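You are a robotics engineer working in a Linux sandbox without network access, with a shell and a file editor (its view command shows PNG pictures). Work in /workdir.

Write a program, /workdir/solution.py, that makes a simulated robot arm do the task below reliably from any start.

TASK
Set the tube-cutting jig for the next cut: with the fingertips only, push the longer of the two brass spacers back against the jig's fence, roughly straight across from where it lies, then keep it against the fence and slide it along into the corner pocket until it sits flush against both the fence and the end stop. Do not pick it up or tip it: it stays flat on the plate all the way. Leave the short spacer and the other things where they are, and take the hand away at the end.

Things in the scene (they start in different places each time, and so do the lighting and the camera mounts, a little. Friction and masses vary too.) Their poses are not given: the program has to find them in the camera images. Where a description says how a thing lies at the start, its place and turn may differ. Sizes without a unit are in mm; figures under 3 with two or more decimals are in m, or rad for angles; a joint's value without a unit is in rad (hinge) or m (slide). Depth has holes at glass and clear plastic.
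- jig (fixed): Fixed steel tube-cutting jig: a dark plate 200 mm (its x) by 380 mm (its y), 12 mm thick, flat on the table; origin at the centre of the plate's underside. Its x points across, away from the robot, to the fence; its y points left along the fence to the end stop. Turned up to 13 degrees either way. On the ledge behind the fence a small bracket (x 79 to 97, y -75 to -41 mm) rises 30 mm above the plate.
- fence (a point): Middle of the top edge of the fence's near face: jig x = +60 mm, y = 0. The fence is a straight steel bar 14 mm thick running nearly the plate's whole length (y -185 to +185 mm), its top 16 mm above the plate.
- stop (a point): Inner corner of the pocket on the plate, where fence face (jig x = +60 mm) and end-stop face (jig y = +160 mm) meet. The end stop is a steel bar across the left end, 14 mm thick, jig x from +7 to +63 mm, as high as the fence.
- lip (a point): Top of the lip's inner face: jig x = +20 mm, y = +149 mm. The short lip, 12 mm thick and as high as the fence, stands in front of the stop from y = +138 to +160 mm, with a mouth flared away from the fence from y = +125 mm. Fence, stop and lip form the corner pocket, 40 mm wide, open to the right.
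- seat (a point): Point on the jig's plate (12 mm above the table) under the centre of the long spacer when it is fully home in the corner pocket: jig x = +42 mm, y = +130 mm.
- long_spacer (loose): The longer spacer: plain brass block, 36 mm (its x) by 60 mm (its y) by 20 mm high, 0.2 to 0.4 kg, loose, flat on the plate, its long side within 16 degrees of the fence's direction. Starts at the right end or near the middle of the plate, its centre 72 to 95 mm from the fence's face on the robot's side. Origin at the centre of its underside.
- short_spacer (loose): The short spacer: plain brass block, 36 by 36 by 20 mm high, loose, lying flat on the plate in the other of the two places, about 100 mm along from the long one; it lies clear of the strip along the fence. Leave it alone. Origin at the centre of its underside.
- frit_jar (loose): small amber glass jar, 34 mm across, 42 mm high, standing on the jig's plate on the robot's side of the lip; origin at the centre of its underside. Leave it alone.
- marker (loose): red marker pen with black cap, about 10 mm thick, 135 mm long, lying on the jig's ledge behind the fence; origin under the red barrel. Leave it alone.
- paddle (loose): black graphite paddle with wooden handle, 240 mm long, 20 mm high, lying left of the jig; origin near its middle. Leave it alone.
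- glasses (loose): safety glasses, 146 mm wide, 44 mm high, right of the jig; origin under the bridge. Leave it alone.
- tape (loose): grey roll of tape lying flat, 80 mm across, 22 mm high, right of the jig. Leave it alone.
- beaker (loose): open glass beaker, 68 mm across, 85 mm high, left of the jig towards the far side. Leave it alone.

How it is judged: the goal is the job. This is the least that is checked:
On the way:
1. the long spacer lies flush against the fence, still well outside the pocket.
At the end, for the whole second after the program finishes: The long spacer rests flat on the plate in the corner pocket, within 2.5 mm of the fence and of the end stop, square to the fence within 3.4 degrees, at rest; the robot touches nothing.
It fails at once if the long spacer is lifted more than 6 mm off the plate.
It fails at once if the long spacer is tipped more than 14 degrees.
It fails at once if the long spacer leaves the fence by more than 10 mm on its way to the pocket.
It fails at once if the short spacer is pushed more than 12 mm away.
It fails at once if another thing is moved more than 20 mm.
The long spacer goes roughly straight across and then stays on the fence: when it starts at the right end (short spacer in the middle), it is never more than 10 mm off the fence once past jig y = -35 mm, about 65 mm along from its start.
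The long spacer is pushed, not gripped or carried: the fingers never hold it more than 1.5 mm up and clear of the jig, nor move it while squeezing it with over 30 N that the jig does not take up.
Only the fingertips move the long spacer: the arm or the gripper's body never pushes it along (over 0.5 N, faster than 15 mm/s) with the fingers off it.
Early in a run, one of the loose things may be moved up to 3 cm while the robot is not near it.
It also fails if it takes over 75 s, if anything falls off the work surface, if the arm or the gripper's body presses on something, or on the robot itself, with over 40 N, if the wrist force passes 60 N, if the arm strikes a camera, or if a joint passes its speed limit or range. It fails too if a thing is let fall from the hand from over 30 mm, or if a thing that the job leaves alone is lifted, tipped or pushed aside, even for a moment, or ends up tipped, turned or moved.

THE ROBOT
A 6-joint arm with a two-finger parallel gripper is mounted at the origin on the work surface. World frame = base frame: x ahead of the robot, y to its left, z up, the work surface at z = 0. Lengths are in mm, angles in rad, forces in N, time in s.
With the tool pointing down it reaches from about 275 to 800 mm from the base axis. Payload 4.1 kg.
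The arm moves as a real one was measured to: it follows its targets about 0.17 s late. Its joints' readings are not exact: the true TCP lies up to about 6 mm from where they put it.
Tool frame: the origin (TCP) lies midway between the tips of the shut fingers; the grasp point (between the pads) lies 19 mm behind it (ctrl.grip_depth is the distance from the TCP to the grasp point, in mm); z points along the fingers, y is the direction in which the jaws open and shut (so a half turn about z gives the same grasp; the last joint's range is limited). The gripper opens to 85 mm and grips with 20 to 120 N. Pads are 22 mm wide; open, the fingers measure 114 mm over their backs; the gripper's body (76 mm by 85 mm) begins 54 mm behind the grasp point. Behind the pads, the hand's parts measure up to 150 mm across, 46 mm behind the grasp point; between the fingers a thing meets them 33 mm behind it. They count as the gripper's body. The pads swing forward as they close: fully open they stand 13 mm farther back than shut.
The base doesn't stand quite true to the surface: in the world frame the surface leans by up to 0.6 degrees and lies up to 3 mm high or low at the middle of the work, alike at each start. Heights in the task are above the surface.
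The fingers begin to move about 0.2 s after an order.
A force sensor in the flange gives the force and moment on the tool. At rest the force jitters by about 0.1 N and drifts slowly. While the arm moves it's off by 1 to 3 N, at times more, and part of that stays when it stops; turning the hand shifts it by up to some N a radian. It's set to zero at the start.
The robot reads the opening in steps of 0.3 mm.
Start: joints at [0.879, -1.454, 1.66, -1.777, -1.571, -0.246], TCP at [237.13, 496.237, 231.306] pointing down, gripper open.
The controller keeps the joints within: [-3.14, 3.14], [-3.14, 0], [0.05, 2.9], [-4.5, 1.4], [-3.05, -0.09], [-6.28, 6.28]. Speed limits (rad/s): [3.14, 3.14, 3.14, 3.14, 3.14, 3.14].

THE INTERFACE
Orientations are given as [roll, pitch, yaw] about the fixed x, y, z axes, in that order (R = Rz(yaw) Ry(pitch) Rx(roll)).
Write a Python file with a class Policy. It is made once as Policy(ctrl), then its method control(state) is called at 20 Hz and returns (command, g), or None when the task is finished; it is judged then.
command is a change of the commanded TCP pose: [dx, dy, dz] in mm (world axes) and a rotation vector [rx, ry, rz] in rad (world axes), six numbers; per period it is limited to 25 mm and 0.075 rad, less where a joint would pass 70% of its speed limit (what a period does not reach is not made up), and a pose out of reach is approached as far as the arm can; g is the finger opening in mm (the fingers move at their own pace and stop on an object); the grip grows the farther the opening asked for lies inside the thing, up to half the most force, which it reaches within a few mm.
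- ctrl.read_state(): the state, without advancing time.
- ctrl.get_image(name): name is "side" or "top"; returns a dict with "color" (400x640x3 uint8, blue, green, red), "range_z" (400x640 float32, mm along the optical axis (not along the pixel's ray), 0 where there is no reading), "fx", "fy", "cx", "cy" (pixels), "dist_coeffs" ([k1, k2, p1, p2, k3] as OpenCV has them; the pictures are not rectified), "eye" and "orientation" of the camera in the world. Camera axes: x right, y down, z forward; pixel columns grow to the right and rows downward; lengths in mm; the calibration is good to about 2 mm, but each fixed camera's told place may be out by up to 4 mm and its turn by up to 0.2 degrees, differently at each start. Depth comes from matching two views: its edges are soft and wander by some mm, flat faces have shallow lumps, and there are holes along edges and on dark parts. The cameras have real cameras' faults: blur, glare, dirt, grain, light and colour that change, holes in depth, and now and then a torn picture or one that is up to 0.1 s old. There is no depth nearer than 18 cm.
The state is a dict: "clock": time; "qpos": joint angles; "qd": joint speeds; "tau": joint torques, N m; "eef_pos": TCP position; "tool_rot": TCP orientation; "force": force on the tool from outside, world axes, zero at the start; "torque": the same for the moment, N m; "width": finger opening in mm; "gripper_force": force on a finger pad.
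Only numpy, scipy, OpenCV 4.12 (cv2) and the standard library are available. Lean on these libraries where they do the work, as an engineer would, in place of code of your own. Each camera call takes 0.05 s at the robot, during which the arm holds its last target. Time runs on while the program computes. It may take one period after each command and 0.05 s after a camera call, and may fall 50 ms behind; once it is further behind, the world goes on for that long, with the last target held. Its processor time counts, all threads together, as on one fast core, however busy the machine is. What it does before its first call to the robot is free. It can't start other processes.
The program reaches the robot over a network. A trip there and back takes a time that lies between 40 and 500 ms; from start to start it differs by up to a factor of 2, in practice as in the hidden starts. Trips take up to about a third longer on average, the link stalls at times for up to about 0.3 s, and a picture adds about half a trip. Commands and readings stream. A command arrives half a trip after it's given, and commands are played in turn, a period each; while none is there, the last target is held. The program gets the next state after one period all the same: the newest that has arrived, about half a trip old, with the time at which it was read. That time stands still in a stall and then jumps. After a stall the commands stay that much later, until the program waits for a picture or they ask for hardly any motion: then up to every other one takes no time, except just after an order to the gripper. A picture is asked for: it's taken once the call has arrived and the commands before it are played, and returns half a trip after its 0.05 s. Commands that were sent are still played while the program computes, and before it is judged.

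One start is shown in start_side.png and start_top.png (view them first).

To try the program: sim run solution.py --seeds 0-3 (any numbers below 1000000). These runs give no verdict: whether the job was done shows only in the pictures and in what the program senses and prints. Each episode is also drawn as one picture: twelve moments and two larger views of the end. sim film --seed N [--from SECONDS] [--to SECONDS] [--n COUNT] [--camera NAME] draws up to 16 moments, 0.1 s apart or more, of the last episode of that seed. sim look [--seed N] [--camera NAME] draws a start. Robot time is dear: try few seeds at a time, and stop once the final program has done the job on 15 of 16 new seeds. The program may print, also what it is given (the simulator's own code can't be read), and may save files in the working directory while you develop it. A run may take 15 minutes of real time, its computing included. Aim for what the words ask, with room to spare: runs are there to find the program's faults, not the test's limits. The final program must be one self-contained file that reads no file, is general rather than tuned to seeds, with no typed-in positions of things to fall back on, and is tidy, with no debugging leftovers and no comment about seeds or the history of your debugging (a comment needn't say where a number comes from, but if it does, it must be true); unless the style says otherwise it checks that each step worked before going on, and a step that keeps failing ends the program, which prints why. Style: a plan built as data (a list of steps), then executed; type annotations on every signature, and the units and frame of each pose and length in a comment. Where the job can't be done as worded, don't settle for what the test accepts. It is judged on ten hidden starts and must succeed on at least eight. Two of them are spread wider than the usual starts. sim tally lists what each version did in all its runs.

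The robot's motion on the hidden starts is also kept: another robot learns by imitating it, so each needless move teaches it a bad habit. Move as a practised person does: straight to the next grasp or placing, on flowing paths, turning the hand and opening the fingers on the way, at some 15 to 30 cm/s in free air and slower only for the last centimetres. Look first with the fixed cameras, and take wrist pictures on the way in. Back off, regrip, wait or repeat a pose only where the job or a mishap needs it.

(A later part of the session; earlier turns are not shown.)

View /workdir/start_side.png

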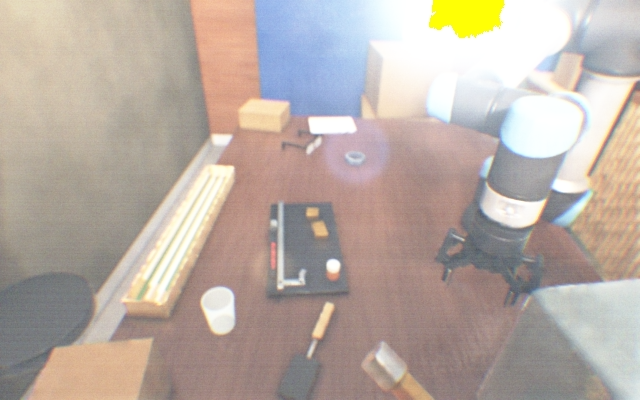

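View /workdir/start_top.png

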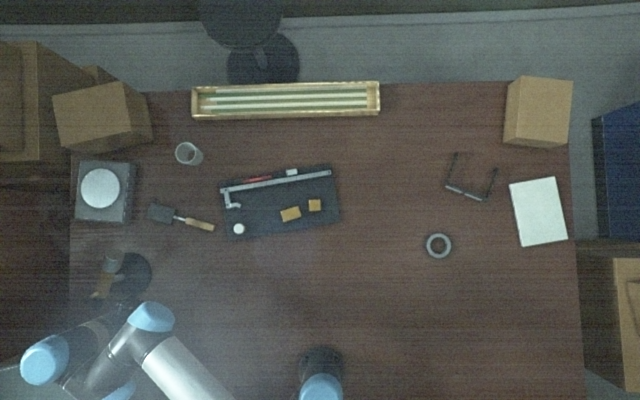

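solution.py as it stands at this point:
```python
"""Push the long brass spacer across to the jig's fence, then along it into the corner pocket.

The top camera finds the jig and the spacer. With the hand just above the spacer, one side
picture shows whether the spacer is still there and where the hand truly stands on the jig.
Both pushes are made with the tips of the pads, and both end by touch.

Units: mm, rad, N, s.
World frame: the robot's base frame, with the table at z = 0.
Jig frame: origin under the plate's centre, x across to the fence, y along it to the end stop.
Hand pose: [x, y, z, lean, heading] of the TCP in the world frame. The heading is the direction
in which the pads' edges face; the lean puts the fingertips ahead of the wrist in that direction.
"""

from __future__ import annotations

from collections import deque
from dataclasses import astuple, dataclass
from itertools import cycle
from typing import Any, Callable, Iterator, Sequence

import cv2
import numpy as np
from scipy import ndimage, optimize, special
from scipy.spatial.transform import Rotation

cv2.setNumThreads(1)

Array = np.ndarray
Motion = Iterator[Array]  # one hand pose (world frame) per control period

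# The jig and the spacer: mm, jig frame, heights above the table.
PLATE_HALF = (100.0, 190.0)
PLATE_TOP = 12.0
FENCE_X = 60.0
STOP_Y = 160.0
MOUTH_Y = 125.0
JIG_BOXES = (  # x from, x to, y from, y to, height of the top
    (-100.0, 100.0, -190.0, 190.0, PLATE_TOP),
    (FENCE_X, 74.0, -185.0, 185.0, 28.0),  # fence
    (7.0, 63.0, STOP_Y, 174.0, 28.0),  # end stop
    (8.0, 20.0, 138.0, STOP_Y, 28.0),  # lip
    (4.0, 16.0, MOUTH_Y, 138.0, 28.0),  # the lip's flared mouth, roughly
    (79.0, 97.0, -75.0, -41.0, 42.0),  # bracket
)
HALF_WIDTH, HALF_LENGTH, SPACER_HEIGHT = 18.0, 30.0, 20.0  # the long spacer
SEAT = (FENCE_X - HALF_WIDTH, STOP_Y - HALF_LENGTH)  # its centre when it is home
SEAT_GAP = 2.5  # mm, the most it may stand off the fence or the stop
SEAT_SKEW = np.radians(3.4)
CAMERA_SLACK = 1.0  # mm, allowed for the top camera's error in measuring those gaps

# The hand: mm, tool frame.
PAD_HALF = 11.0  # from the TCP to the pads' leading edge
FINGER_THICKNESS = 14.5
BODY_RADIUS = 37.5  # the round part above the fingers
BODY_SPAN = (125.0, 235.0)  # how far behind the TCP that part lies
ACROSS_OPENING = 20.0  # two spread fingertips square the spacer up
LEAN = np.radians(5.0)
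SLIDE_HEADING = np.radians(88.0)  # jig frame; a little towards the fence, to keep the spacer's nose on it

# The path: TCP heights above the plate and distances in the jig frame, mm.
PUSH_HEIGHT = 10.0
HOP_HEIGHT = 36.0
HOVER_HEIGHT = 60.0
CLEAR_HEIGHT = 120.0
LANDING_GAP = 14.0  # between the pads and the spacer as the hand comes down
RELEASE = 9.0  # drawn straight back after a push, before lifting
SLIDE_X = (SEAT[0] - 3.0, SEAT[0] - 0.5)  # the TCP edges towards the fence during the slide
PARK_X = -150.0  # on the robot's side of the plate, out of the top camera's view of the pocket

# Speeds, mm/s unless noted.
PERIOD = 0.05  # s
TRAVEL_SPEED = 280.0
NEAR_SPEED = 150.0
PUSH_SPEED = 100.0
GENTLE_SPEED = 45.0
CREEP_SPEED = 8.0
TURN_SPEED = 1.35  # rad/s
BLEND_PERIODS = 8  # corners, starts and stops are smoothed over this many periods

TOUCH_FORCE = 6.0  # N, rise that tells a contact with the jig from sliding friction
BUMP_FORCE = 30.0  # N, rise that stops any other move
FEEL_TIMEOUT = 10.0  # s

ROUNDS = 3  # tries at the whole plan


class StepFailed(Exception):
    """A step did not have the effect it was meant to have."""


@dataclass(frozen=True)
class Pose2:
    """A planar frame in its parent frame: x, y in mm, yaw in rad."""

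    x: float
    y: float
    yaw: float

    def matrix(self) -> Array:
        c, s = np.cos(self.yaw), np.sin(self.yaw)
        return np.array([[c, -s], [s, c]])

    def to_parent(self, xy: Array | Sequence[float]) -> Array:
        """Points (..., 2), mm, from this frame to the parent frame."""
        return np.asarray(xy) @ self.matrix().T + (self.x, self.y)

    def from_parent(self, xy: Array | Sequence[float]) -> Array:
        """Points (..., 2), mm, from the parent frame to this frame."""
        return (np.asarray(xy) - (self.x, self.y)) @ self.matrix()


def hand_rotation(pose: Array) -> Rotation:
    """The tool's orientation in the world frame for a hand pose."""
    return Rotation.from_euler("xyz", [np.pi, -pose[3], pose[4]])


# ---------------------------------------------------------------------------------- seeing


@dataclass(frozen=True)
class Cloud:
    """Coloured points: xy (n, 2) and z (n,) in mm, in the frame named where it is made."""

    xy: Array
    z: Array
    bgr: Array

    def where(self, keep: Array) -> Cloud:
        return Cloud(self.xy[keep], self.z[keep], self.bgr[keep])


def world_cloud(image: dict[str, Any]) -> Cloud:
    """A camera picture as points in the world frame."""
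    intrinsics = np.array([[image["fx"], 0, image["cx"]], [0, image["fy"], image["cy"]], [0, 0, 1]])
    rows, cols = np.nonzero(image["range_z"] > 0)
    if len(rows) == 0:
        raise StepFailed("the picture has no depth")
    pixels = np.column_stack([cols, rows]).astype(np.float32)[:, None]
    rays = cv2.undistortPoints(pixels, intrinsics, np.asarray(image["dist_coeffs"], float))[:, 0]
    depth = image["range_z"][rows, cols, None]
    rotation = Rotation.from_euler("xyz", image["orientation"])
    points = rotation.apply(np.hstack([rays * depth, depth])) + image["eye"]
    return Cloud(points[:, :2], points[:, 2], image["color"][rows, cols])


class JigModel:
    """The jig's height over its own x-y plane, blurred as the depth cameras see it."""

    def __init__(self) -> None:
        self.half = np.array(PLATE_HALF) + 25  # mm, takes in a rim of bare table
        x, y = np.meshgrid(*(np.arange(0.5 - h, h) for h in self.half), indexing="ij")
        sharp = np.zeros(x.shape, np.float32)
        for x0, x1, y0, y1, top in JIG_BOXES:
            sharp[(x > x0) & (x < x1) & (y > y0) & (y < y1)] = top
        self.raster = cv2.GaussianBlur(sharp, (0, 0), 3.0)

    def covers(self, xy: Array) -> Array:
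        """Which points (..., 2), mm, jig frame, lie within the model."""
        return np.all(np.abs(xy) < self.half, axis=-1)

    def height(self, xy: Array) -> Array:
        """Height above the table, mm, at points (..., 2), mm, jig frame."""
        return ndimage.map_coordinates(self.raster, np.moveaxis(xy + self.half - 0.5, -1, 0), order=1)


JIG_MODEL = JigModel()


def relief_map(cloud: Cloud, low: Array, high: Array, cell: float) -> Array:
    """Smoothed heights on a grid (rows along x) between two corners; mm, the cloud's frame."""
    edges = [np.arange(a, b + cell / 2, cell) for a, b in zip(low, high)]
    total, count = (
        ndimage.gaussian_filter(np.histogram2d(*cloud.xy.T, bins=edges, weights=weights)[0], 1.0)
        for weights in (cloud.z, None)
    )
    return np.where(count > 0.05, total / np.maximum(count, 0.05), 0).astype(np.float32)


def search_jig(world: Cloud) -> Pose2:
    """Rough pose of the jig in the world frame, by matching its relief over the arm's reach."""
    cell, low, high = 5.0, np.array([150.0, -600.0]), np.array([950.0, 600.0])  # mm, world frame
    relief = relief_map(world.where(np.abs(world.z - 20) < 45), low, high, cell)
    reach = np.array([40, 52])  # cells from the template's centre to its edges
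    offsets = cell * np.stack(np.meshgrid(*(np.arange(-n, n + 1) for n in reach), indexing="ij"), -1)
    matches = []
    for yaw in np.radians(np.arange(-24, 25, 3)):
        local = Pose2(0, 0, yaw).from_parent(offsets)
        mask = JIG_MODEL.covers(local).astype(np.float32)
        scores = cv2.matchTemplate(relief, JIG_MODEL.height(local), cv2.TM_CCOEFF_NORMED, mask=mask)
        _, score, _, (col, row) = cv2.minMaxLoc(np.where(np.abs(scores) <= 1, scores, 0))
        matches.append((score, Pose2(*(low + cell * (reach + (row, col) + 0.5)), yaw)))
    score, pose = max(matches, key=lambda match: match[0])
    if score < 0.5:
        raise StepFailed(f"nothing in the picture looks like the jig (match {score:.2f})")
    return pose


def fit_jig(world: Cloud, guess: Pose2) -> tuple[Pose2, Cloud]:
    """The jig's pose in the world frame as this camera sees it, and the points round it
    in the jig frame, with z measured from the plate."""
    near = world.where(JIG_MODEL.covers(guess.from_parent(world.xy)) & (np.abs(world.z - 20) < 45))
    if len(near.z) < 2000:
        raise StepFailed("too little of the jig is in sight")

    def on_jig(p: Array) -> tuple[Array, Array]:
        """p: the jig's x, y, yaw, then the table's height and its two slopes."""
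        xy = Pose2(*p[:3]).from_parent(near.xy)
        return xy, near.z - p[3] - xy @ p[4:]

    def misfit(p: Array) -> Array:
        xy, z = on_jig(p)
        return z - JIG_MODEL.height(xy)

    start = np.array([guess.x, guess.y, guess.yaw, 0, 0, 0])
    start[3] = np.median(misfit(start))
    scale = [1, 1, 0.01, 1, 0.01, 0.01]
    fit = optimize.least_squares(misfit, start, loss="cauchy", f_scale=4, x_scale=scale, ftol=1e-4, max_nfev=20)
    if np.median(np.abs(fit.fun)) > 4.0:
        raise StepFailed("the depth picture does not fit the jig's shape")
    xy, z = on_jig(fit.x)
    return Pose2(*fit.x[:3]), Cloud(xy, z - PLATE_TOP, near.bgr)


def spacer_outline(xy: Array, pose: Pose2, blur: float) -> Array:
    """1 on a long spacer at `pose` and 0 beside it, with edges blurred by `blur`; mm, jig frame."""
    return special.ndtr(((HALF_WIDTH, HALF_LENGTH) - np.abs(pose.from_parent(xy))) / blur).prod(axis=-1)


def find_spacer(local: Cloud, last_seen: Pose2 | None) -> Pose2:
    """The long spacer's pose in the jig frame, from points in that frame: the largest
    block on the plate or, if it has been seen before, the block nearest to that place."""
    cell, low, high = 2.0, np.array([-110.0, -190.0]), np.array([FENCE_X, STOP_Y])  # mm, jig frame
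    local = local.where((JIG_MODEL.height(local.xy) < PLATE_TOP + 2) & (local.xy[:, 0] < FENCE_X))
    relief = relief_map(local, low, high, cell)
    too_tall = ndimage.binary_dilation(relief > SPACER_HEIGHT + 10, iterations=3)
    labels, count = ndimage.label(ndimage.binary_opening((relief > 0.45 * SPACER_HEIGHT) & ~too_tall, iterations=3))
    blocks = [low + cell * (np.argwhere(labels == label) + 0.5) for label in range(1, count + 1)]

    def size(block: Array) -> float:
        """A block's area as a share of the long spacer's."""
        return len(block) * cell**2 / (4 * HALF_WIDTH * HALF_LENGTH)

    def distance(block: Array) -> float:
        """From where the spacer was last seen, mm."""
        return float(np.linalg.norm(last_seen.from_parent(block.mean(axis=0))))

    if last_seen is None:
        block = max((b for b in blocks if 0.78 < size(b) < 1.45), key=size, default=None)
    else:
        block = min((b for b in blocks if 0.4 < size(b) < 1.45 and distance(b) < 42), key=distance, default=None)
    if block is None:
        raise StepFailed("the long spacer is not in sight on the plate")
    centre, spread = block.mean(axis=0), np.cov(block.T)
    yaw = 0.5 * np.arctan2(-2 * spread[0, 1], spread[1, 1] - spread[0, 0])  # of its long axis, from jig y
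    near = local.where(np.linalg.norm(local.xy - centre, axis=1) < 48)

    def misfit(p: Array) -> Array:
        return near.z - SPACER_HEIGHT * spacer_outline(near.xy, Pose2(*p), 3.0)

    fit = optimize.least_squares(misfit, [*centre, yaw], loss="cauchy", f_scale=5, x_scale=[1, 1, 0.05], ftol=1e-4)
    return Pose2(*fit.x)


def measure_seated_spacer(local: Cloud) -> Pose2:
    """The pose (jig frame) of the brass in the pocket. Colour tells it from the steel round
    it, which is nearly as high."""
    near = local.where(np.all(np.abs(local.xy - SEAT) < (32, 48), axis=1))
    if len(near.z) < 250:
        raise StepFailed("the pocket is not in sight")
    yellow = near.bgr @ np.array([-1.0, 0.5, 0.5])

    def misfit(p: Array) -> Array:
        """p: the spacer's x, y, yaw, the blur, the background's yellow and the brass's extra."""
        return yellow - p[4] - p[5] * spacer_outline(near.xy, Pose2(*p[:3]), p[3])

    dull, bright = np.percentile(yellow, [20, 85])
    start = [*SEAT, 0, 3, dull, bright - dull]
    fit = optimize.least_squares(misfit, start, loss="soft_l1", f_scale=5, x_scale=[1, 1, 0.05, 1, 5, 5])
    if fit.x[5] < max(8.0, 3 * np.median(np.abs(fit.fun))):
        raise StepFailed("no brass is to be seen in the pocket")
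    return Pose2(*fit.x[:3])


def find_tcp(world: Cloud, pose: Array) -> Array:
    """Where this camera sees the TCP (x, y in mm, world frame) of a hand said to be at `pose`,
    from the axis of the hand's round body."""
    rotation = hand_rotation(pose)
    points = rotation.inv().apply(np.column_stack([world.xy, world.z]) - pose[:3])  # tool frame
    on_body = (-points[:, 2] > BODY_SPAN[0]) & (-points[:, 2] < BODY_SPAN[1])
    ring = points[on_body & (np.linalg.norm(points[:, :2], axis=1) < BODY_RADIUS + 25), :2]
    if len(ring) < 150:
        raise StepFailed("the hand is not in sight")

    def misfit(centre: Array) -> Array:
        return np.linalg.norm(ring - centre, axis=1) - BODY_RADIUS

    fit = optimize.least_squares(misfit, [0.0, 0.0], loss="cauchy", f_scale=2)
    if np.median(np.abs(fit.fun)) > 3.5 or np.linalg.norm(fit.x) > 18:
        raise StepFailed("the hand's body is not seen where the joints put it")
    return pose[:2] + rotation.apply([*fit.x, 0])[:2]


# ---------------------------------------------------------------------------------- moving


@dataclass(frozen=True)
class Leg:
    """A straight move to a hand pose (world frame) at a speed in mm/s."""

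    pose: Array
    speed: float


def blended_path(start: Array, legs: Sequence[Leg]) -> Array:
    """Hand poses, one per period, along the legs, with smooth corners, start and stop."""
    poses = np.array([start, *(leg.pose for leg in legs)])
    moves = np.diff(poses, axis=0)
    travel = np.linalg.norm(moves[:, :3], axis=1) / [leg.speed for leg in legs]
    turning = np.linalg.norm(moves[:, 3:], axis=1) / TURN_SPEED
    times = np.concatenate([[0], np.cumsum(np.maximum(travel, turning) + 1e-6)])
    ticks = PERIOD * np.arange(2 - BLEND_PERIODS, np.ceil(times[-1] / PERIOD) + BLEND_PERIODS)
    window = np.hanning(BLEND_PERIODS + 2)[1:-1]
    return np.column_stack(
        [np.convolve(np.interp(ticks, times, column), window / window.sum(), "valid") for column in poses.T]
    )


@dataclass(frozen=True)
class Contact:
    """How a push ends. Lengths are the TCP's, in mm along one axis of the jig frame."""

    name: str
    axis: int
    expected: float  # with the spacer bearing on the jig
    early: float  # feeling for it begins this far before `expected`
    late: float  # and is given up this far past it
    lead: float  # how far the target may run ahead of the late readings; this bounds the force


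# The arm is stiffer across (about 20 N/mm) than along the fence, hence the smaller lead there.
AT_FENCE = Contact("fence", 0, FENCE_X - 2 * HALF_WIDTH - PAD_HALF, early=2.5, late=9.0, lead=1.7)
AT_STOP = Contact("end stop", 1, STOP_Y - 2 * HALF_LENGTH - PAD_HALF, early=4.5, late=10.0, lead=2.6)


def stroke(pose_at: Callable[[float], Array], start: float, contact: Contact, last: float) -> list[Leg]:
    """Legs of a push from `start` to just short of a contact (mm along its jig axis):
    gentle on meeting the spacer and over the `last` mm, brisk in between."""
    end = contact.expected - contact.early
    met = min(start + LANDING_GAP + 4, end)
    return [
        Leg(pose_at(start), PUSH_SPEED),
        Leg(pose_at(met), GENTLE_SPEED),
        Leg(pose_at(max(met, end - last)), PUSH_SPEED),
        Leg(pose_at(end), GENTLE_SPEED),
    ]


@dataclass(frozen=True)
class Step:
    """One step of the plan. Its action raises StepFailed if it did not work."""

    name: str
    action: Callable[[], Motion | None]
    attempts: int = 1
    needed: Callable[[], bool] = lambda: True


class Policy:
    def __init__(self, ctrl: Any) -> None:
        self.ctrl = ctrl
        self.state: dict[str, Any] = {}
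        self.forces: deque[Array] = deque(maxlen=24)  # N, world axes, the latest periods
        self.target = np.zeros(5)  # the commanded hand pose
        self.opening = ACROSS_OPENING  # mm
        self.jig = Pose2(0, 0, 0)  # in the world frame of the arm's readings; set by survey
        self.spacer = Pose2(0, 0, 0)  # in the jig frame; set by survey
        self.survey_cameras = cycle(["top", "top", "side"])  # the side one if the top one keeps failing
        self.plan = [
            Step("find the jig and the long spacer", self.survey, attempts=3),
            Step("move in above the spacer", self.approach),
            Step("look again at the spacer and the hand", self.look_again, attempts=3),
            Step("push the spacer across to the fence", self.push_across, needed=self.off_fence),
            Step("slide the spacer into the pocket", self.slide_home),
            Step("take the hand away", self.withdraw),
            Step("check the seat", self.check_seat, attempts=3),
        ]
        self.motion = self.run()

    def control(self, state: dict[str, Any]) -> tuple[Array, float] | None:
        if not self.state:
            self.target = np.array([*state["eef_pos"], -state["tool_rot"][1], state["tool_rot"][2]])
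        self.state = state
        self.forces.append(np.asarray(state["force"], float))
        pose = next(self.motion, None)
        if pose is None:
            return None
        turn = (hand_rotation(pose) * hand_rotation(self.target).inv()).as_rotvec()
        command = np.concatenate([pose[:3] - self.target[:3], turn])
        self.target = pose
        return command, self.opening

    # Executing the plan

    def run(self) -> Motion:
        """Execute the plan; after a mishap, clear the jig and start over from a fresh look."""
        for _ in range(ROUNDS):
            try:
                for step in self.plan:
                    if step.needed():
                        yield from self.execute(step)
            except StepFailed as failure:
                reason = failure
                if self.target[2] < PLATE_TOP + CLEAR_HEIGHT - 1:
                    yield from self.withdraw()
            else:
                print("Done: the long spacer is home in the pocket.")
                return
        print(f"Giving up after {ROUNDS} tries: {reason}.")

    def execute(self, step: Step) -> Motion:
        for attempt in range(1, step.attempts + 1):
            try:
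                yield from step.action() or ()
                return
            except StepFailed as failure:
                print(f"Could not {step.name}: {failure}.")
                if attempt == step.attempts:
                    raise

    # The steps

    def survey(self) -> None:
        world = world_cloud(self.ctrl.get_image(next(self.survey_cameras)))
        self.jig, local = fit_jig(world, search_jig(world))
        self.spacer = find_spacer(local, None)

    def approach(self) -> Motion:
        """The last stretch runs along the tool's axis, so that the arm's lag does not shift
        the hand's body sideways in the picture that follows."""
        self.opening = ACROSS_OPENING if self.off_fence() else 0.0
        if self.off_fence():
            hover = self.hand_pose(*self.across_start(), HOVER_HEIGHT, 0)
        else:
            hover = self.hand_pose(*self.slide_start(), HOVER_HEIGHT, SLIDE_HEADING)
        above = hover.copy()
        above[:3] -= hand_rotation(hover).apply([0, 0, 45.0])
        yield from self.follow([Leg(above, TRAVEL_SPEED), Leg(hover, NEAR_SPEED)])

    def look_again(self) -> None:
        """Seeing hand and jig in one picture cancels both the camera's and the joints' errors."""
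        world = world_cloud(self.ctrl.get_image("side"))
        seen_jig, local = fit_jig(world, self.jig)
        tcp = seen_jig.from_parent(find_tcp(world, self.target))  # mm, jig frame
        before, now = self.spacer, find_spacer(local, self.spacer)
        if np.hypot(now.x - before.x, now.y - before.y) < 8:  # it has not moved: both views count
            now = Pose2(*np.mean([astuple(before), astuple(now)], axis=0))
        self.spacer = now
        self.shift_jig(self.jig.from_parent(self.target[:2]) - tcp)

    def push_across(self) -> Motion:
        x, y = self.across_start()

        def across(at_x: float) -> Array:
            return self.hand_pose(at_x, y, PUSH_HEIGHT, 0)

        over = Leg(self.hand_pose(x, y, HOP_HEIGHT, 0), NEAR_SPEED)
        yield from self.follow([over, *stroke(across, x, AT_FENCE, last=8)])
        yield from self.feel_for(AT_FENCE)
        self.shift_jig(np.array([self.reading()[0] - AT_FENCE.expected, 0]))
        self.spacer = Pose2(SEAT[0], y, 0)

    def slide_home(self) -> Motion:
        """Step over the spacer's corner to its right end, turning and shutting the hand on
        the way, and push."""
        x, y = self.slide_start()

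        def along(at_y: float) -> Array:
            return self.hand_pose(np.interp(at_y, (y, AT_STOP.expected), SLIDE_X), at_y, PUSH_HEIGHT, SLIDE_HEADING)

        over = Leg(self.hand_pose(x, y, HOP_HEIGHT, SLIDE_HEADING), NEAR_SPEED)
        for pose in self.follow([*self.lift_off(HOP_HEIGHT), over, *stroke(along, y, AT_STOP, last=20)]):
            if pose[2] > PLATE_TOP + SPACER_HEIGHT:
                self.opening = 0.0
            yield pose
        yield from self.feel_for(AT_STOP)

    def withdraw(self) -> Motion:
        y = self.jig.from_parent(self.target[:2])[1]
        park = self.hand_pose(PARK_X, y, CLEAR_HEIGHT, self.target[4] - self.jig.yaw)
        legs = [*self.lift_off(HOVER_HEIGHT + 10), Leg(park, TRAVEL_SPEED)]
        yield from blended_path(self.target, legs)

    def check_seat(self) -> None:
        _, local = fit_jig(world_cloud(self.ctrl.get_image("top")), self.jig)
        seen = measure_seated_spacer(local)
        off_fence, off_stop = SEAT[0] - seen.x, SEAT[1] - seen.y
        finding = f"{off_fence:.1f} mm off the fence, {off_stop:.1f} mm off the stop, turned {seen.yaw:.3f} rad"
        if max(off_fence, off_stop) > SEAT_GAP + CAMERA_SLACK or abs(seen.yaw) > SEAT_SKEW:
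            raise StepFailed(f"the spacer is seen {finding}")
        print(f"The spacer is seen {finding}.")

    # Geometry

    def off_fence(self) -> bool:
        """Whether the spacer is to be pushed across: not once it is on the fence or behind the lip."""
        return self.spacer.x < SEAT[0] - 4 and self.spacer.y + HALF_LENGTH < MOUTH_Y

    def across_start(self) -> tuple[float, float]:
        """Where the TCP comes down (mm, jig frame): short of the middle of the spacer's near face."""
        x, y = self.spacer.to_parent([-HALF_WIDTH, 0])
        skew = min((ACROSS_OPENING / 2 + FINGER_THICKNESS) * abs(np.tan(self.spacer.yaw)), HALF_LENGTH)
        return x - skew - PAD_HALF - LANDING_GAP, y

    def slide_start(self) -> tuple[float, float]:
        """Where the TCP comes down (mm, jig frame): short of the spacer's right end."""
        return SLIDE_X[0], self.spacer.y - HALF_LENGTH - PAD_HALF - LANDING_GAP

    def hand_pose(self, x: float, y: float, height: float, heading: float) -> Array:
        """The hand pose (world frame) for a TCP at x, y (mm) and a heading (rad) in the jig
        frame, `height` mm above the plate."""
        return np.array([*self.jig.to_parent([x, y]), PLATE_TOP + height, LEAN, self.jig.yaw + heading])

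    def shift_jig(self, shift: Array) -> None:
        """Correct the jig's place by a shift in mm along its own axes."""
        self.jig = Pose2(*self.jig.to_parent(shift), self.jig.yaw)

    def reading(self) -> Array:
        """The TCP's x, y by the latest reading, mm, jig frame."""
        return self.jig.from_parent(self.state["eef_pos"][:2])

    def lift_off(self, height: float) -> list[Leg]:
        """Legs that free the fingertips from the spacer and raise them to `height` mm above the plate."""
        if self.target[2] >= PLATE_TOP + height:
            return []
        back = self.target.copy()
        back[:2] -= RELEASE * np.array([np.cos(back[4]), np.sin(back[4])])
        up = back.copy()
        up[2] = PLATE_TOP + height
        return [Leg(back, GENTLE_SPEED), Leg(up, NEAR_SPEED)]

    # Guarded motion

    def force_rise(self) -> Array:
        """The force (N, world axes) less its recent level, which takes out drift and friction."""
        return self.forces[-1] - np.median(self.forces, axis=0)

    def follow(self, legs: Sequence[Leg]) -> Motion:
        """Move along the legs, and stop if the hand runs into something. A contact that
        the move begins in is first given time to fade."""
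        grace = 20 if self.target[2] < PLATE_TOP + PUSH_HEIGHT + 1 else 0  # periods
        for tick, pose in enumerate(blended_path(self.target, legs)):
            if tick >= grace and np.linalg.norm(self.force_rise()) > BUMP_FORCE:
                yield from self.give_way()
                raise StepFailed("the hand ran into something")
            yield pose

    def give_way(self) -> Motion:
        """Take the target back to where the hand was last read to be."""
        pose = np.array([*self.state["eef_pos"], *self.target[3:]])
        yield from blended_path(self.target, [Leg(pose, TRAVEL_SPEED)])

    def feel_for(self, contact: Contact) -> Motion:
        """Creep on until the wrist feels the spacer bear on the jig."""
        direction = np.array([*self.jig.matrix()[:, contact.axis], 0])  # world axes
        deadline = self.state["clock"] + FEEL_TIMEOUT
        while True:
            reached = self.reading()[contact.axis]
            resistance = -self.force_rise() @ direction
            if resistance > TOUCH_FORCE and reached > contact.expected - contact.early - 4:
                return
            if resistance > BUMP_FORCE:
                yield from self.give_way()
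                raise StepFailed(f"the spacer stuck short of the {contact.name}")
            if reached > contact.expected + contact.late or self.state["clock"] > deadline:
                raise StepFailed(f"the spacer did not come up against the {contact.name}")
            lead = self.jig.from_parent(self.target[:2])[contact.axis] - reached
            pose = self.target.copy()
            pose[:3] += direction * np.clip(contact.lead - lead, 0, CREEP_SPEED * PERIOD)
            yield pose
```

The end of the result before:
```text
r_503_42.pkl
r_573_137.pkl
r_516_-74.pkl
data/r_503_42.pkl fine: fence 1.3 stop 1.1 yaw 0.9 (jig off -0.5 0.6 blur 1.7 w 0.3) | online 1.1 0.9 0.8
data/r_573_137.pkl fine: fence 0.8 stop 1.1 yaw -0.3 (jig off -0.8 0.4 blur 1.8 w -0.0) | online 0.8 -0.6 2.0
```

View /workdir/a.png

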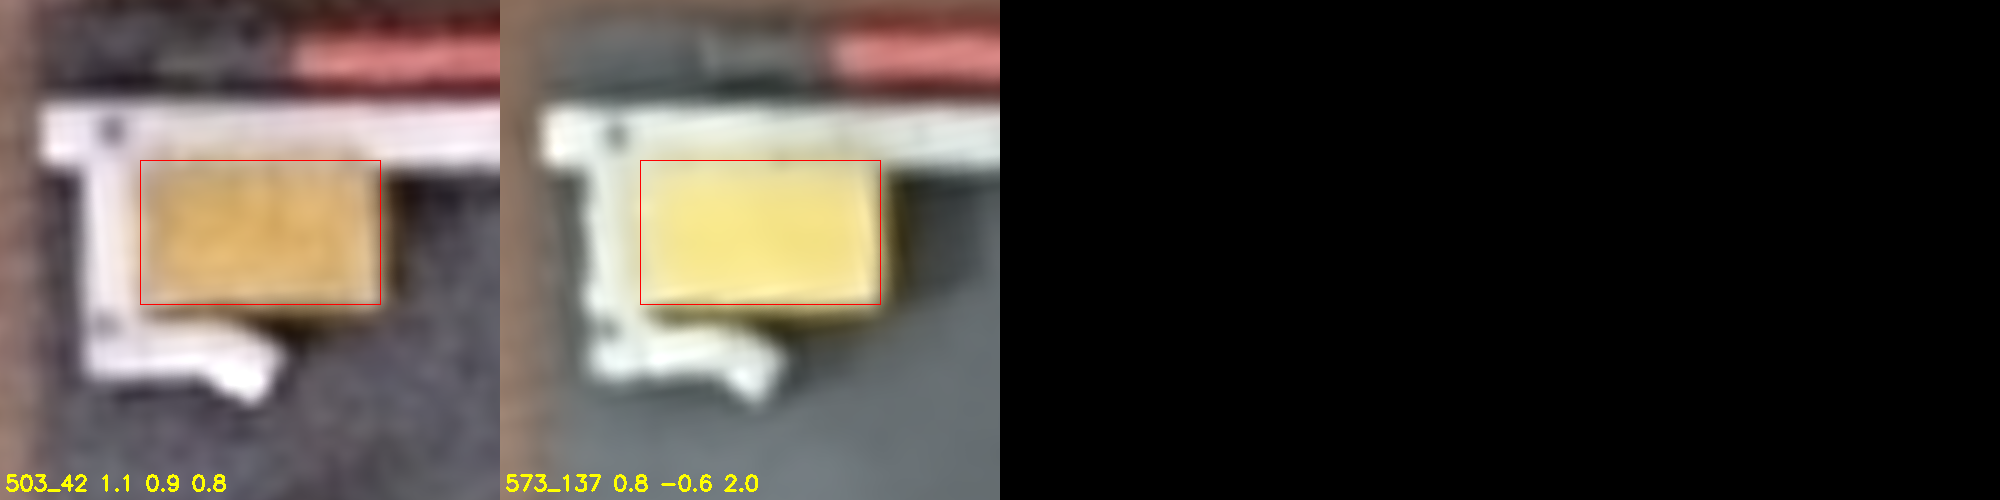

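```bash
cd /workdir; python3 - <<'E'
s=open('solution.py').read()
def rep(a,b):
    global s
    assert s.count(a)==1,a
    s=s.replace(a,b)
rep("CAMERA_SLACK = 1.0  # mm, allowed for the top camera's error in measuring those gaps","GAP_SLACK, SKEW_SLACK = 1.0, np.radians(1.0)  # mm, rad; the top camera's error in measuring them")
rep("SEAT_GAP + CAMERA_SLACK or abs(seen.yaw) > SEAT_SKEW","SEAT_GAP + GAP_SLACK or abs(seen.yaw) > SEAT_SKEW + SKEW_SLACK")
rep("""        self.opening = ACROSS_OPENING if self.off_fence() else 0.0
        if self.off_fence():
""","""        if self.off_fence():
            self.opening = ACROSS_OPENING
""")
rep("""        else:
            hover =""","""        else:
            self.opening = 0.0
            hover =""")
rep("PARK_X = -150.0  # on the robot's side of the plate, out of the top camera's view of the pocket","PARK_X = -150.0  # on the robot's side of the plate, where the arm does not hide the pocket")
rep("TOUCH_FORCE = 6.0","# Touch.\nTOUCH_FORCE = 6.0")
open('solution.py','w').write(s)
E
sed -n '255,520p' solution.py; sim run solution.py --seeds 100-107
```

```text
    yaw = 0.5 * np.arctan2(-2 * spread[0, 1], spread[1, 1] - spread[0, 0])  # of its long axis, from jig y
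    near = local.where(np.linalg.norm(local.xy - centre, axis=1) < 48)

    def misfit(p: Array) -> Array:
        return near.z - SPACER_HEIGHT * spacer_outline(near.xy, Pose2(*p), 3.0)

    fit = optimize.least_squares(misfit, [*centre, yaw], loss="cauchy", f_scale=5, x_scale=[1, 1, 0.05], ftol=1e-4)
    return Pose2(*fit.x)


def measure_seated_spacer(local: Cloud) -> Pose2:
    """The pose (jig frame) of the brass in the pocket. Colour tells it from the steel round
    it, which is nearly as high."""
    near = local.where(np.all(np.abs(local.xy - SEAT) < (32, 48), axis=1))
    if len(near.z) < 250:
        raise StepFailed("the pocket is not in sight")
    yellow = near.bgr @ np.array([-1.0, 0.5, 0.5])

    def misfit(p: Array) -> Array:
        """p: the spacer's x, y, yaw, the blur, the background's yellow and the brass's extra."""
        return yellow - p[4] - p[5] * spacer_outline(near.xy, Pose2(*p[:3]), p[3])

    dull, bright = np.percentile(yellow, [20, 85])
    start = [*SEAT, 0, 3, dull, bright - dull]
    fit = optimize.least_squares(misfit, start, loss="soft_l1", f_scale=5, x_scale=[1, 1, 0.05, 1, 5, 5])
    if fit.x[5] < max(8.0, 3 * np.median(np.abs(fit.fun))):
        raise StepFailed("no brass is to be seen in the pocket")
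    return Pose2(*fit.x[:3])


def find_tcp(world: Cloud, pose: Array) -> Array:
    """Where this camera sees the TCP (x, y in mm, world frame) of a hand said to be at `pose`,
    from the axis of the hand's round body."""
    rotation = hand_rotation(pose)
    points = rotation.inv().apply(np.column_stack([world.xy, world.z]) - pose[:3])  # tool frame
    on_body = (-points[:, 2] > BODY_SPAN[0]) & (-points[:, 2] < BODY_SPAN[1])
    ring = points[on_body & (np.linalg.norm(points[:, :2], axis=1) < BODY_RADIUS + 25), :2]
    if len(ring) < 150:
        raise StepFailed("the hand is not in sight")

    def misfit(centre: Array) -> Array:
        return np.linalg.norm(ring - centre, axis=1) - BODY_RADIUS

    fit = optimize.least_squares(misfit, [0.0, 0.0], loss="cauchy", f_scale=2)
    if np.median(np.abs(fit.fun)) > 3.5 or np.linalg.norm(fit.x) > 18:
        raise StepFailed("the hand's body is not seen where the joints put it")
    return pose[:2] + rotation.apply([*fit.x, 0])[:2]


# ---------------------------------------------------------------------------------- moving


@dataclass(frozen=True)
class Leg:
    """A straight move to a hand pose (world frame) at a speed in mm/s."""

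    pose: Array
    speed: float


def blended_path(start: Array, legs: Sequence[Leg]) -> Array:
    """Hand poses, one per period, along the legs, with smooth corners, start and stop."""
    poses = np.array([start, *(leg.pose for leg in legs)])
    moves = np.diff(poses, axis=0)
    travel = np.linalg.norm(moves[:, :3], axis=1) / [leg.speed for leg in legs]
    turning = np.linalg.norm(moves[:, 3:], axis=1) / TURN_SPEED
    times = np.concatenate([[0], np.cumsum(np.maximum(travel, turning) + 1e-6)])
    ticks = PERIOD * np.arange(2 - BLEND_PERIODS, np.ceil(times[-1] / PERIOD) + BLEND_PERIODS)
    window = np.hanning(BLEND_PERIODS + 2)[1:-1]
    return np.column_stack(
        [np.convolve(np.interp(ticks, times, column), window / window.sum(), "valid") for column in poses.T]
    )


@dataclass(frozen=True)
class Contact:
    """How a push ends. Lengths are the TCP's, in mm along one axis of the jig frame."""

    name: str
    axis: int
    expected: float  # with the spacer bearing on the jig
    early: float  # feeling for it begins this far before `expected`
    late: float  # and is given up this far past it
    lead: float  # how far the target may run ahead of the late readings; this bounds the force


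# The arm is stiffer across (about 20 N/mm) than along the fence, hence the smaller lead there.
AT_FENCE = Contact("fence", 0, FENCE_X - 2 * HALF_WIDTH - PAD_HALF, early=2.5, late=9.0, lead=1.7)
AT_STOP = Contact("end stop", 1, STOP_Y - 2 * HALF_LENGTH - PAD_HALF, early=4.5, late=10.0, lead=2.6)


def stroke(pose_at: Callable[[float], Array], start: float, contact: Contact, last: float) -> list[Leg]:
    """Legs of a push from `start` to just short of a contact (mm along its jig axis):
    gentle on meeting the spacer and over the `last` mm, brisk in between."""
    end = contact.expected - contact.early
    met = min(start + LANDING_GAP + 4, end)
    return [
        Leg(pose_at(start), PUSH_SPEED),
        Leg(pose_at(met), GENTLE_SPEED),
        Leg(pose_at(max(met, end - last)), PUSH_SPEED),
        Leg(pose_at(end), GENTLE_SPEED),
    ]


@dataclass(frozen=True)
class Step:
    """One step of the plan. Its action raises StepFailed if it did not work."""

    name: str
    action: Callable[[], Motion | None]
    attempts: int = 1
    needed: Callable[[], bool] = lambda: True


class Policy:
    def __init__(self, ctrl: Any) -> None:
        self.ctrl = ctrl
        self.state: dict[str, Any] = {}
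        self.forces: deque[Array] = deque(maxlen=24)  # N, world axes, the latest periods
        self.target = np.zeros(5)  # the commanded hand pose
        self.opening = ACROSS_OPENING  # mm
        self.jig = Pose2(0, 0, 0)  # in the world frame of the arm's readings; set by survey
        self.spacer = Pose2(0, 0, 0)  # in the jig frame; set by survey
        self.survey_cameras = cycle(["top", "top", "side"])  # the side one if the top one keeps failing
        self.plan = [
            Step("find the jig and the long spacer", self.survey, attempts=3),
            Step("move in above the spacer", self.approach),
            Step("look again at the spacer and the hand", self.look_again, attempts=3),
            Step("push the spacer across to the fence", self.push_across, needed=self.off_fence),
            Step("slide the spacer into the pocket", self.slide_home),
            Step("take the hand away", self.withdraw),
            Step("check the seat", self.check_seat, attempts=3),
        ]
        self.motion = self.run()

    def control(self, state: dict[str, Any]) -> tuple[Array, float] | None:
        if not self.state:
            self.target = np.array([*state["eef_pos"], -state["tool_rot"][1], state["tool_rot"][2]])
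        self.state = state
        self.forces.append(np.asarray(state["force"], float))
        pose = next(self.motion, None)
        if pose is None:
            return None
        turn = (hand_rotation(pose) * hand_rotation(self.target).inv()).as_rotvec()
        command = np.concatenate([pose[:3] - self.target[:3], turn])
        self.target = pose
        return command, self.opening

    # Executing the plan

    def run(self) -> Motion:
        """Execute the plan; after a mishap, clear the jig and start over from a fresh look."""
        for _ in range(ROUNDS):
            try:
                for step in self.plan:
                    if step.needed():
                        yield from self.execute(step)
            except StepFailed as failure:
                reason = failure
                if self.target[2] < PLATE_TOP + CLEAR_HEIGHT - 1:
                    yield from self.withdraw()
            else:
                print("Done: the long spacer is home in the pocket.")
                return
        print(f"Giving up after {ROUNDS} tries: {reason}.")

    def execute(self, step: Step) -> Motion:
        for attempt in range(1, step.attempts + 1):
            try:
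                yield from step.action() or ()
                return
            except StepFailed as failure:
                print(f"Could not {step.name}: {failure}.")
                if attempt == step.attempts:
                    raise

    # The steps

    def survey(self) -> None:
        world = world_cloud(self.ctrl.get_image(next(self.survey_cameras)))
        self.jig, local = fit_jig(world, search_jig(world))
        self.spacer = find_spacer(local, None)

    def approach(self) -> Motion:
        """The last stretch runs along the tool's axis, so that the arm's lag does not shift
        the hand's body sideways in the picture that follows."""
        if self.off_fence():
            self.opening = ACROSS_OPENING
            hover = self.hand_pose(*self.across_start(), HOVER_HEIGHT, 0)
        else:
            self.opening = 0.0
            hover = self.hand_pose(*self.slide_start(), HOVER_HEIGHT, SLIDE_HEADING)
        above = hover.copy()
        above[:3] -= hand_rotation(hover).apply([0, 0, 45.0])
        yield from self.follow([Leg(above, TRAVEL_SPEED), Leg(hover, NEAR_SPEED)])

    def look_again(self) -> None:
        """Seeing hand and jig in one picture cancels both the camera's and the joints' errors."""
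        world = world_cloud(self.ctrl.get_image("side"))
        seen_jig, local = fit_jig(world, self.jig)
        tcp = seen_jig.from_parent(find_tcp(world, self.target))  # mm, jig frame
        before, now = self.spacer, find_spacer(local, self.spacer)
        if np.hypot(now.x - before.x, now.y - before.y) < 8:  # it has not moved: both views count
            now = Pose2(*np.mean([astuple(before), astuple(now)], axis=0))
        self.spacer = now
        self.shift_jig(self.jig.from_parent(self.target[:2]) - tcp)

    def push_across(self) -> Motion:
        x, y = self.across_start()

        def across(at_x: float) -> Array:
            return self.hand_pose(at_x, y, PUSH_HEIGHT, 0)

        over = Leg(self.hand_pose(x, y, HOP_HEIGHT, 0), NEAR_SPEED)
        yield from self.follow([over, *stroke(across, x, AT_FENCE, last=8)])
        yield from self.feel_for(AT_FENCE)
        self.shift_jig(np.array([self.reading()[0] - AT_FENCE.expected, 0]))
        self.spacer = Pose2(SEAT[0], y, 0)

    def slide_home(self) -> Motion:
        """Step over the spacer's corner to its right end, turning and shutting the hand on
        the way, and push."""
        x, y = self.slide_start()

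        def along(at_y: float) -> Array:
            return self.hand_pose(np.interp(at_y, (y, AT_STOP.expected), SLIDE_X), at_y, PUSH_HEIGHT, SLIDE_HEADING)

        over = Leg(self.hand_pose(x, y, HOP_HEIGHT, SLIDE_HEADING), NEAR_SPEED)
        for pose in self.follow([*self.lift_off(HOP_HEIGHT), over, *stroke(along, y, AT_STOP, last=20)]):
            if pose[2] > PLATE_TOP + SPACER_HEIGHT:
                self.opening = 0.0
            yield pose
        yield from self.feel_for(AT_STOP)

    def withdraw(self) -> Motion:
        y = self.jig.from_parent(self.target[:2])[1]
        park = self.hand_pose(PARK_X, y, CLEAR_HEIGHT, self.target[4] - self.jig.yaw)
        legs = [*self.lift_off(HOVER_HEIGHT + 10), Leg(park, TRAVEL_SPEED)]
        yield from blended_path(self.target, legs)

    def check_seat(self) -> None:
        _, local = fit_jig(world_cloud(self.ctrl.get_image("top")), self.jig)
        seen = measure_seated_spacer(local)
        off_fence, off_stop = SEAT[0] - seen.x, SEAT[1] - seen.y
        finding = f"{off_fence:.1f} mm off the fence, {off_stop:.1f} mm off the stop, turned {seen.yaw:.3f} rad"
        if max(off_fence, off_stop) > SEAT_GAP + GAP_SLACK or abs(seen.yaw) > SEAT_SKEW + SKEW_SLACK:
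            raise StepFailed(f"the spacer is seen {finding}")
        print(f"The spacer is seen {finding}.")

    # Geometry

    def off_fence(self) -> bool:
        """Whether the spacer is to be pushed across: not once it is on the fence or behind the lip."""
        return self.spacer.x < SEAT[0] - 4 and self.spacer.y + HALF_LENGTH < MOUTH_Y

    def across_start(self) -> tuple[float, float]:
        """Where the TCP comes down (mm, jig frame): short of the middle of the spacer's near face."""
        x, y = self.spacer.to_parent([-HALF_WIDTH, 0])
        skew = min((ACROSS_OPENING / 2 + FINGER_THICKNESS) * abs(np.tan(self.spacer.yaw)), HALF_LENGTH)
        return x - skew - PAD_HALF - LANDING_GAP, y

    def slide_start(self) -> tuple[float, float]:
        """Where the TCP comes down (mm, jig frame): short of the spacer's right end."""
        return SLIDE_X[0], self.spacer.y - HALF_LENGTH - PAD_HALF - LANDING_GAP

    def hand_pose(self, x: float, y: float, height: float, heading: float) -> Array:
seed 100: ran (18.57 s, 0.36 s of it while the program computed)
  peaks (forces smoothed over 0.04 s; joint_speed as a share of its limit): {'wrist_N': 29.8, 'joint_speed': 0.46}
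  printed:
    The spacer is seen 1.7 mm off the fence, 0.3 mm off the stop, turned 0.040 rad.
    Done: the long spacer is home in the pocket.
seed 101: ran (16.17 s, 0.2 s of it while the program computed)
  peaks (forces smoothed over 0.04 s; joint_speed as a share of its limit): {'wrist_N': 27.72, 'joint_speed': 0.46}
  printed:
    The spacer is seen 0.2 mm off the fence, -0.4 mm off the stop, turned 0.017 rad.
    Done: the long spacer is home in the pocket.
seed 102: ran (15.42 s, 0.15 s of it while the program computed)
  peaks (forces smoothed over 0.04 s; joint_speed as a share of its limit): {'wrist_N': 31.9, 'joint_speed': 0.47}
  printed:
    The spacer is seen 0.9 mm off the fence, 0.7 mm off the stop, turned 0.042 rad.
    Done: the long spacer is home in the pocket.
seed 103: ran (17.32 s, 0.13 s of it while the program computed)
  peaks (forces smoothed over 0.04 s; joint_speed as a share of its limit): {'wrist_N': 27.14, 'joint_speed': 0.45}
  printed:
    The spacer is seen 0.6 mm off the fence, -0.0 mm off the stop, turned 0.057 rad.
    Done: the long spacer is home in the pocket.
seed 104: ran (17.64 s, 0.17 s of it while the program computed)
  peaks (forces smoothed over 0.04 s; joint_speed as a share of its limit): {'wrist_N': 26.28, 'joint_speed': 0.45}
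  printed:
    The spacer is seen 0.7 mm off the fence, -1.2 mm off the stop, turned 0.017 rad.
    Done: the long spacer is home in the pocket.
seed 105: ran (33.43 s, 0.55 s of it while the program computed)
  peaks (forces smoothed over 0.04 s; joint_speed as a share of its limit): {'wrist_N': 27.94, 'joint_speed': 0.47}
  printed:
    Could not check the seat: the spacer is seen 3.6 mm off the fence, 5.1 mm off the stop, turned 0.103 rad.
    Could not check the seat: the spacer is seen 3.2 mm off the fence, 5.2 mm off the stop, turned 0.092 rad.
    Could not check the seat: the spacer is seen 3.7 mm off the fence, 4.9 mm off the stop, turned 0.100 rad.
    Could not check the seat: the spacer is seen 3.8 mm off the fence, 4.7 mm off the stop, turned 0.090 rad.
    Could not check the seat: the spacer is seen 3.4 mm off the fence, 5.4 mm off the stop, turned 0.096 rad.
    Could not check the seat: the spacer is seen 3.5 mm off the fence, 5.6 mm off the stop, turned 0.097 rad.
    Could not check the seat: the spacer is seen 4.1 mm off the fence, 5.2 mm off the stop, turned 0.093 rad.
    Could not check the seat: the spacer is seen 3.7 mm off the fence, 5.4 mm off the stop, turned 0.089 rad.
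    Could not check the seat: the spacer is seen 3.5 mm off the fence, 4.9 mm off the stop, turned 0.098 rad.
    Giving up after 3 tries: the spacer is seen 3.5 mm off the fence, 4.9 mm off the stop, turned 0.098 rad.
seed 106: ran (17.76 s, 0.16 s of it while the program computed)
  peaks (forces smoothed over 0.04 s; joint_speed as a share of its limit): {'wrist_N': 25.49, 'joint_speed': 0.45}
  printed:
    The spacer is seen 1.1 mm off the fence, 0.3 mm off the stop, turned 0.024 rad.
    Done: the long spacer is home in the pocket.
seed 107: ran (17.17 s, 0.24 s of it while the program computed)
  peaks (forces smoothed over 0.04 s; joint_speed as a share of its limit): {'wrist_N': 29.6, 'joint_speed': 0.46}
  printed:
    The spacer is seen 1.5 mm off the fence, 0.5 mm off the stop, turned 0.011 rad.
    Done: the long spacer is home in the pocket.
seed 100 drawn, picture: /workdir/pics/film_22_100.png
seed 101 drawn, picture: /workdir/pics/film_22_101.png
seed 102 drawn, picture: /workdir/pics/film_22_102.png
seed 103 drawn, picture: /workdir/pics/film_22_103.png
seed 104 drawn, picture: /workdir/pics/film_22_104.png
seed 105 drawn, picture: /workdir/pics/film_22_105.png
seed 106 drawn, picture: /workdir/pics/film_22_106.png
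seed 107 drawn, picture: /workdir/pics/film_22_107.png
8 run
```

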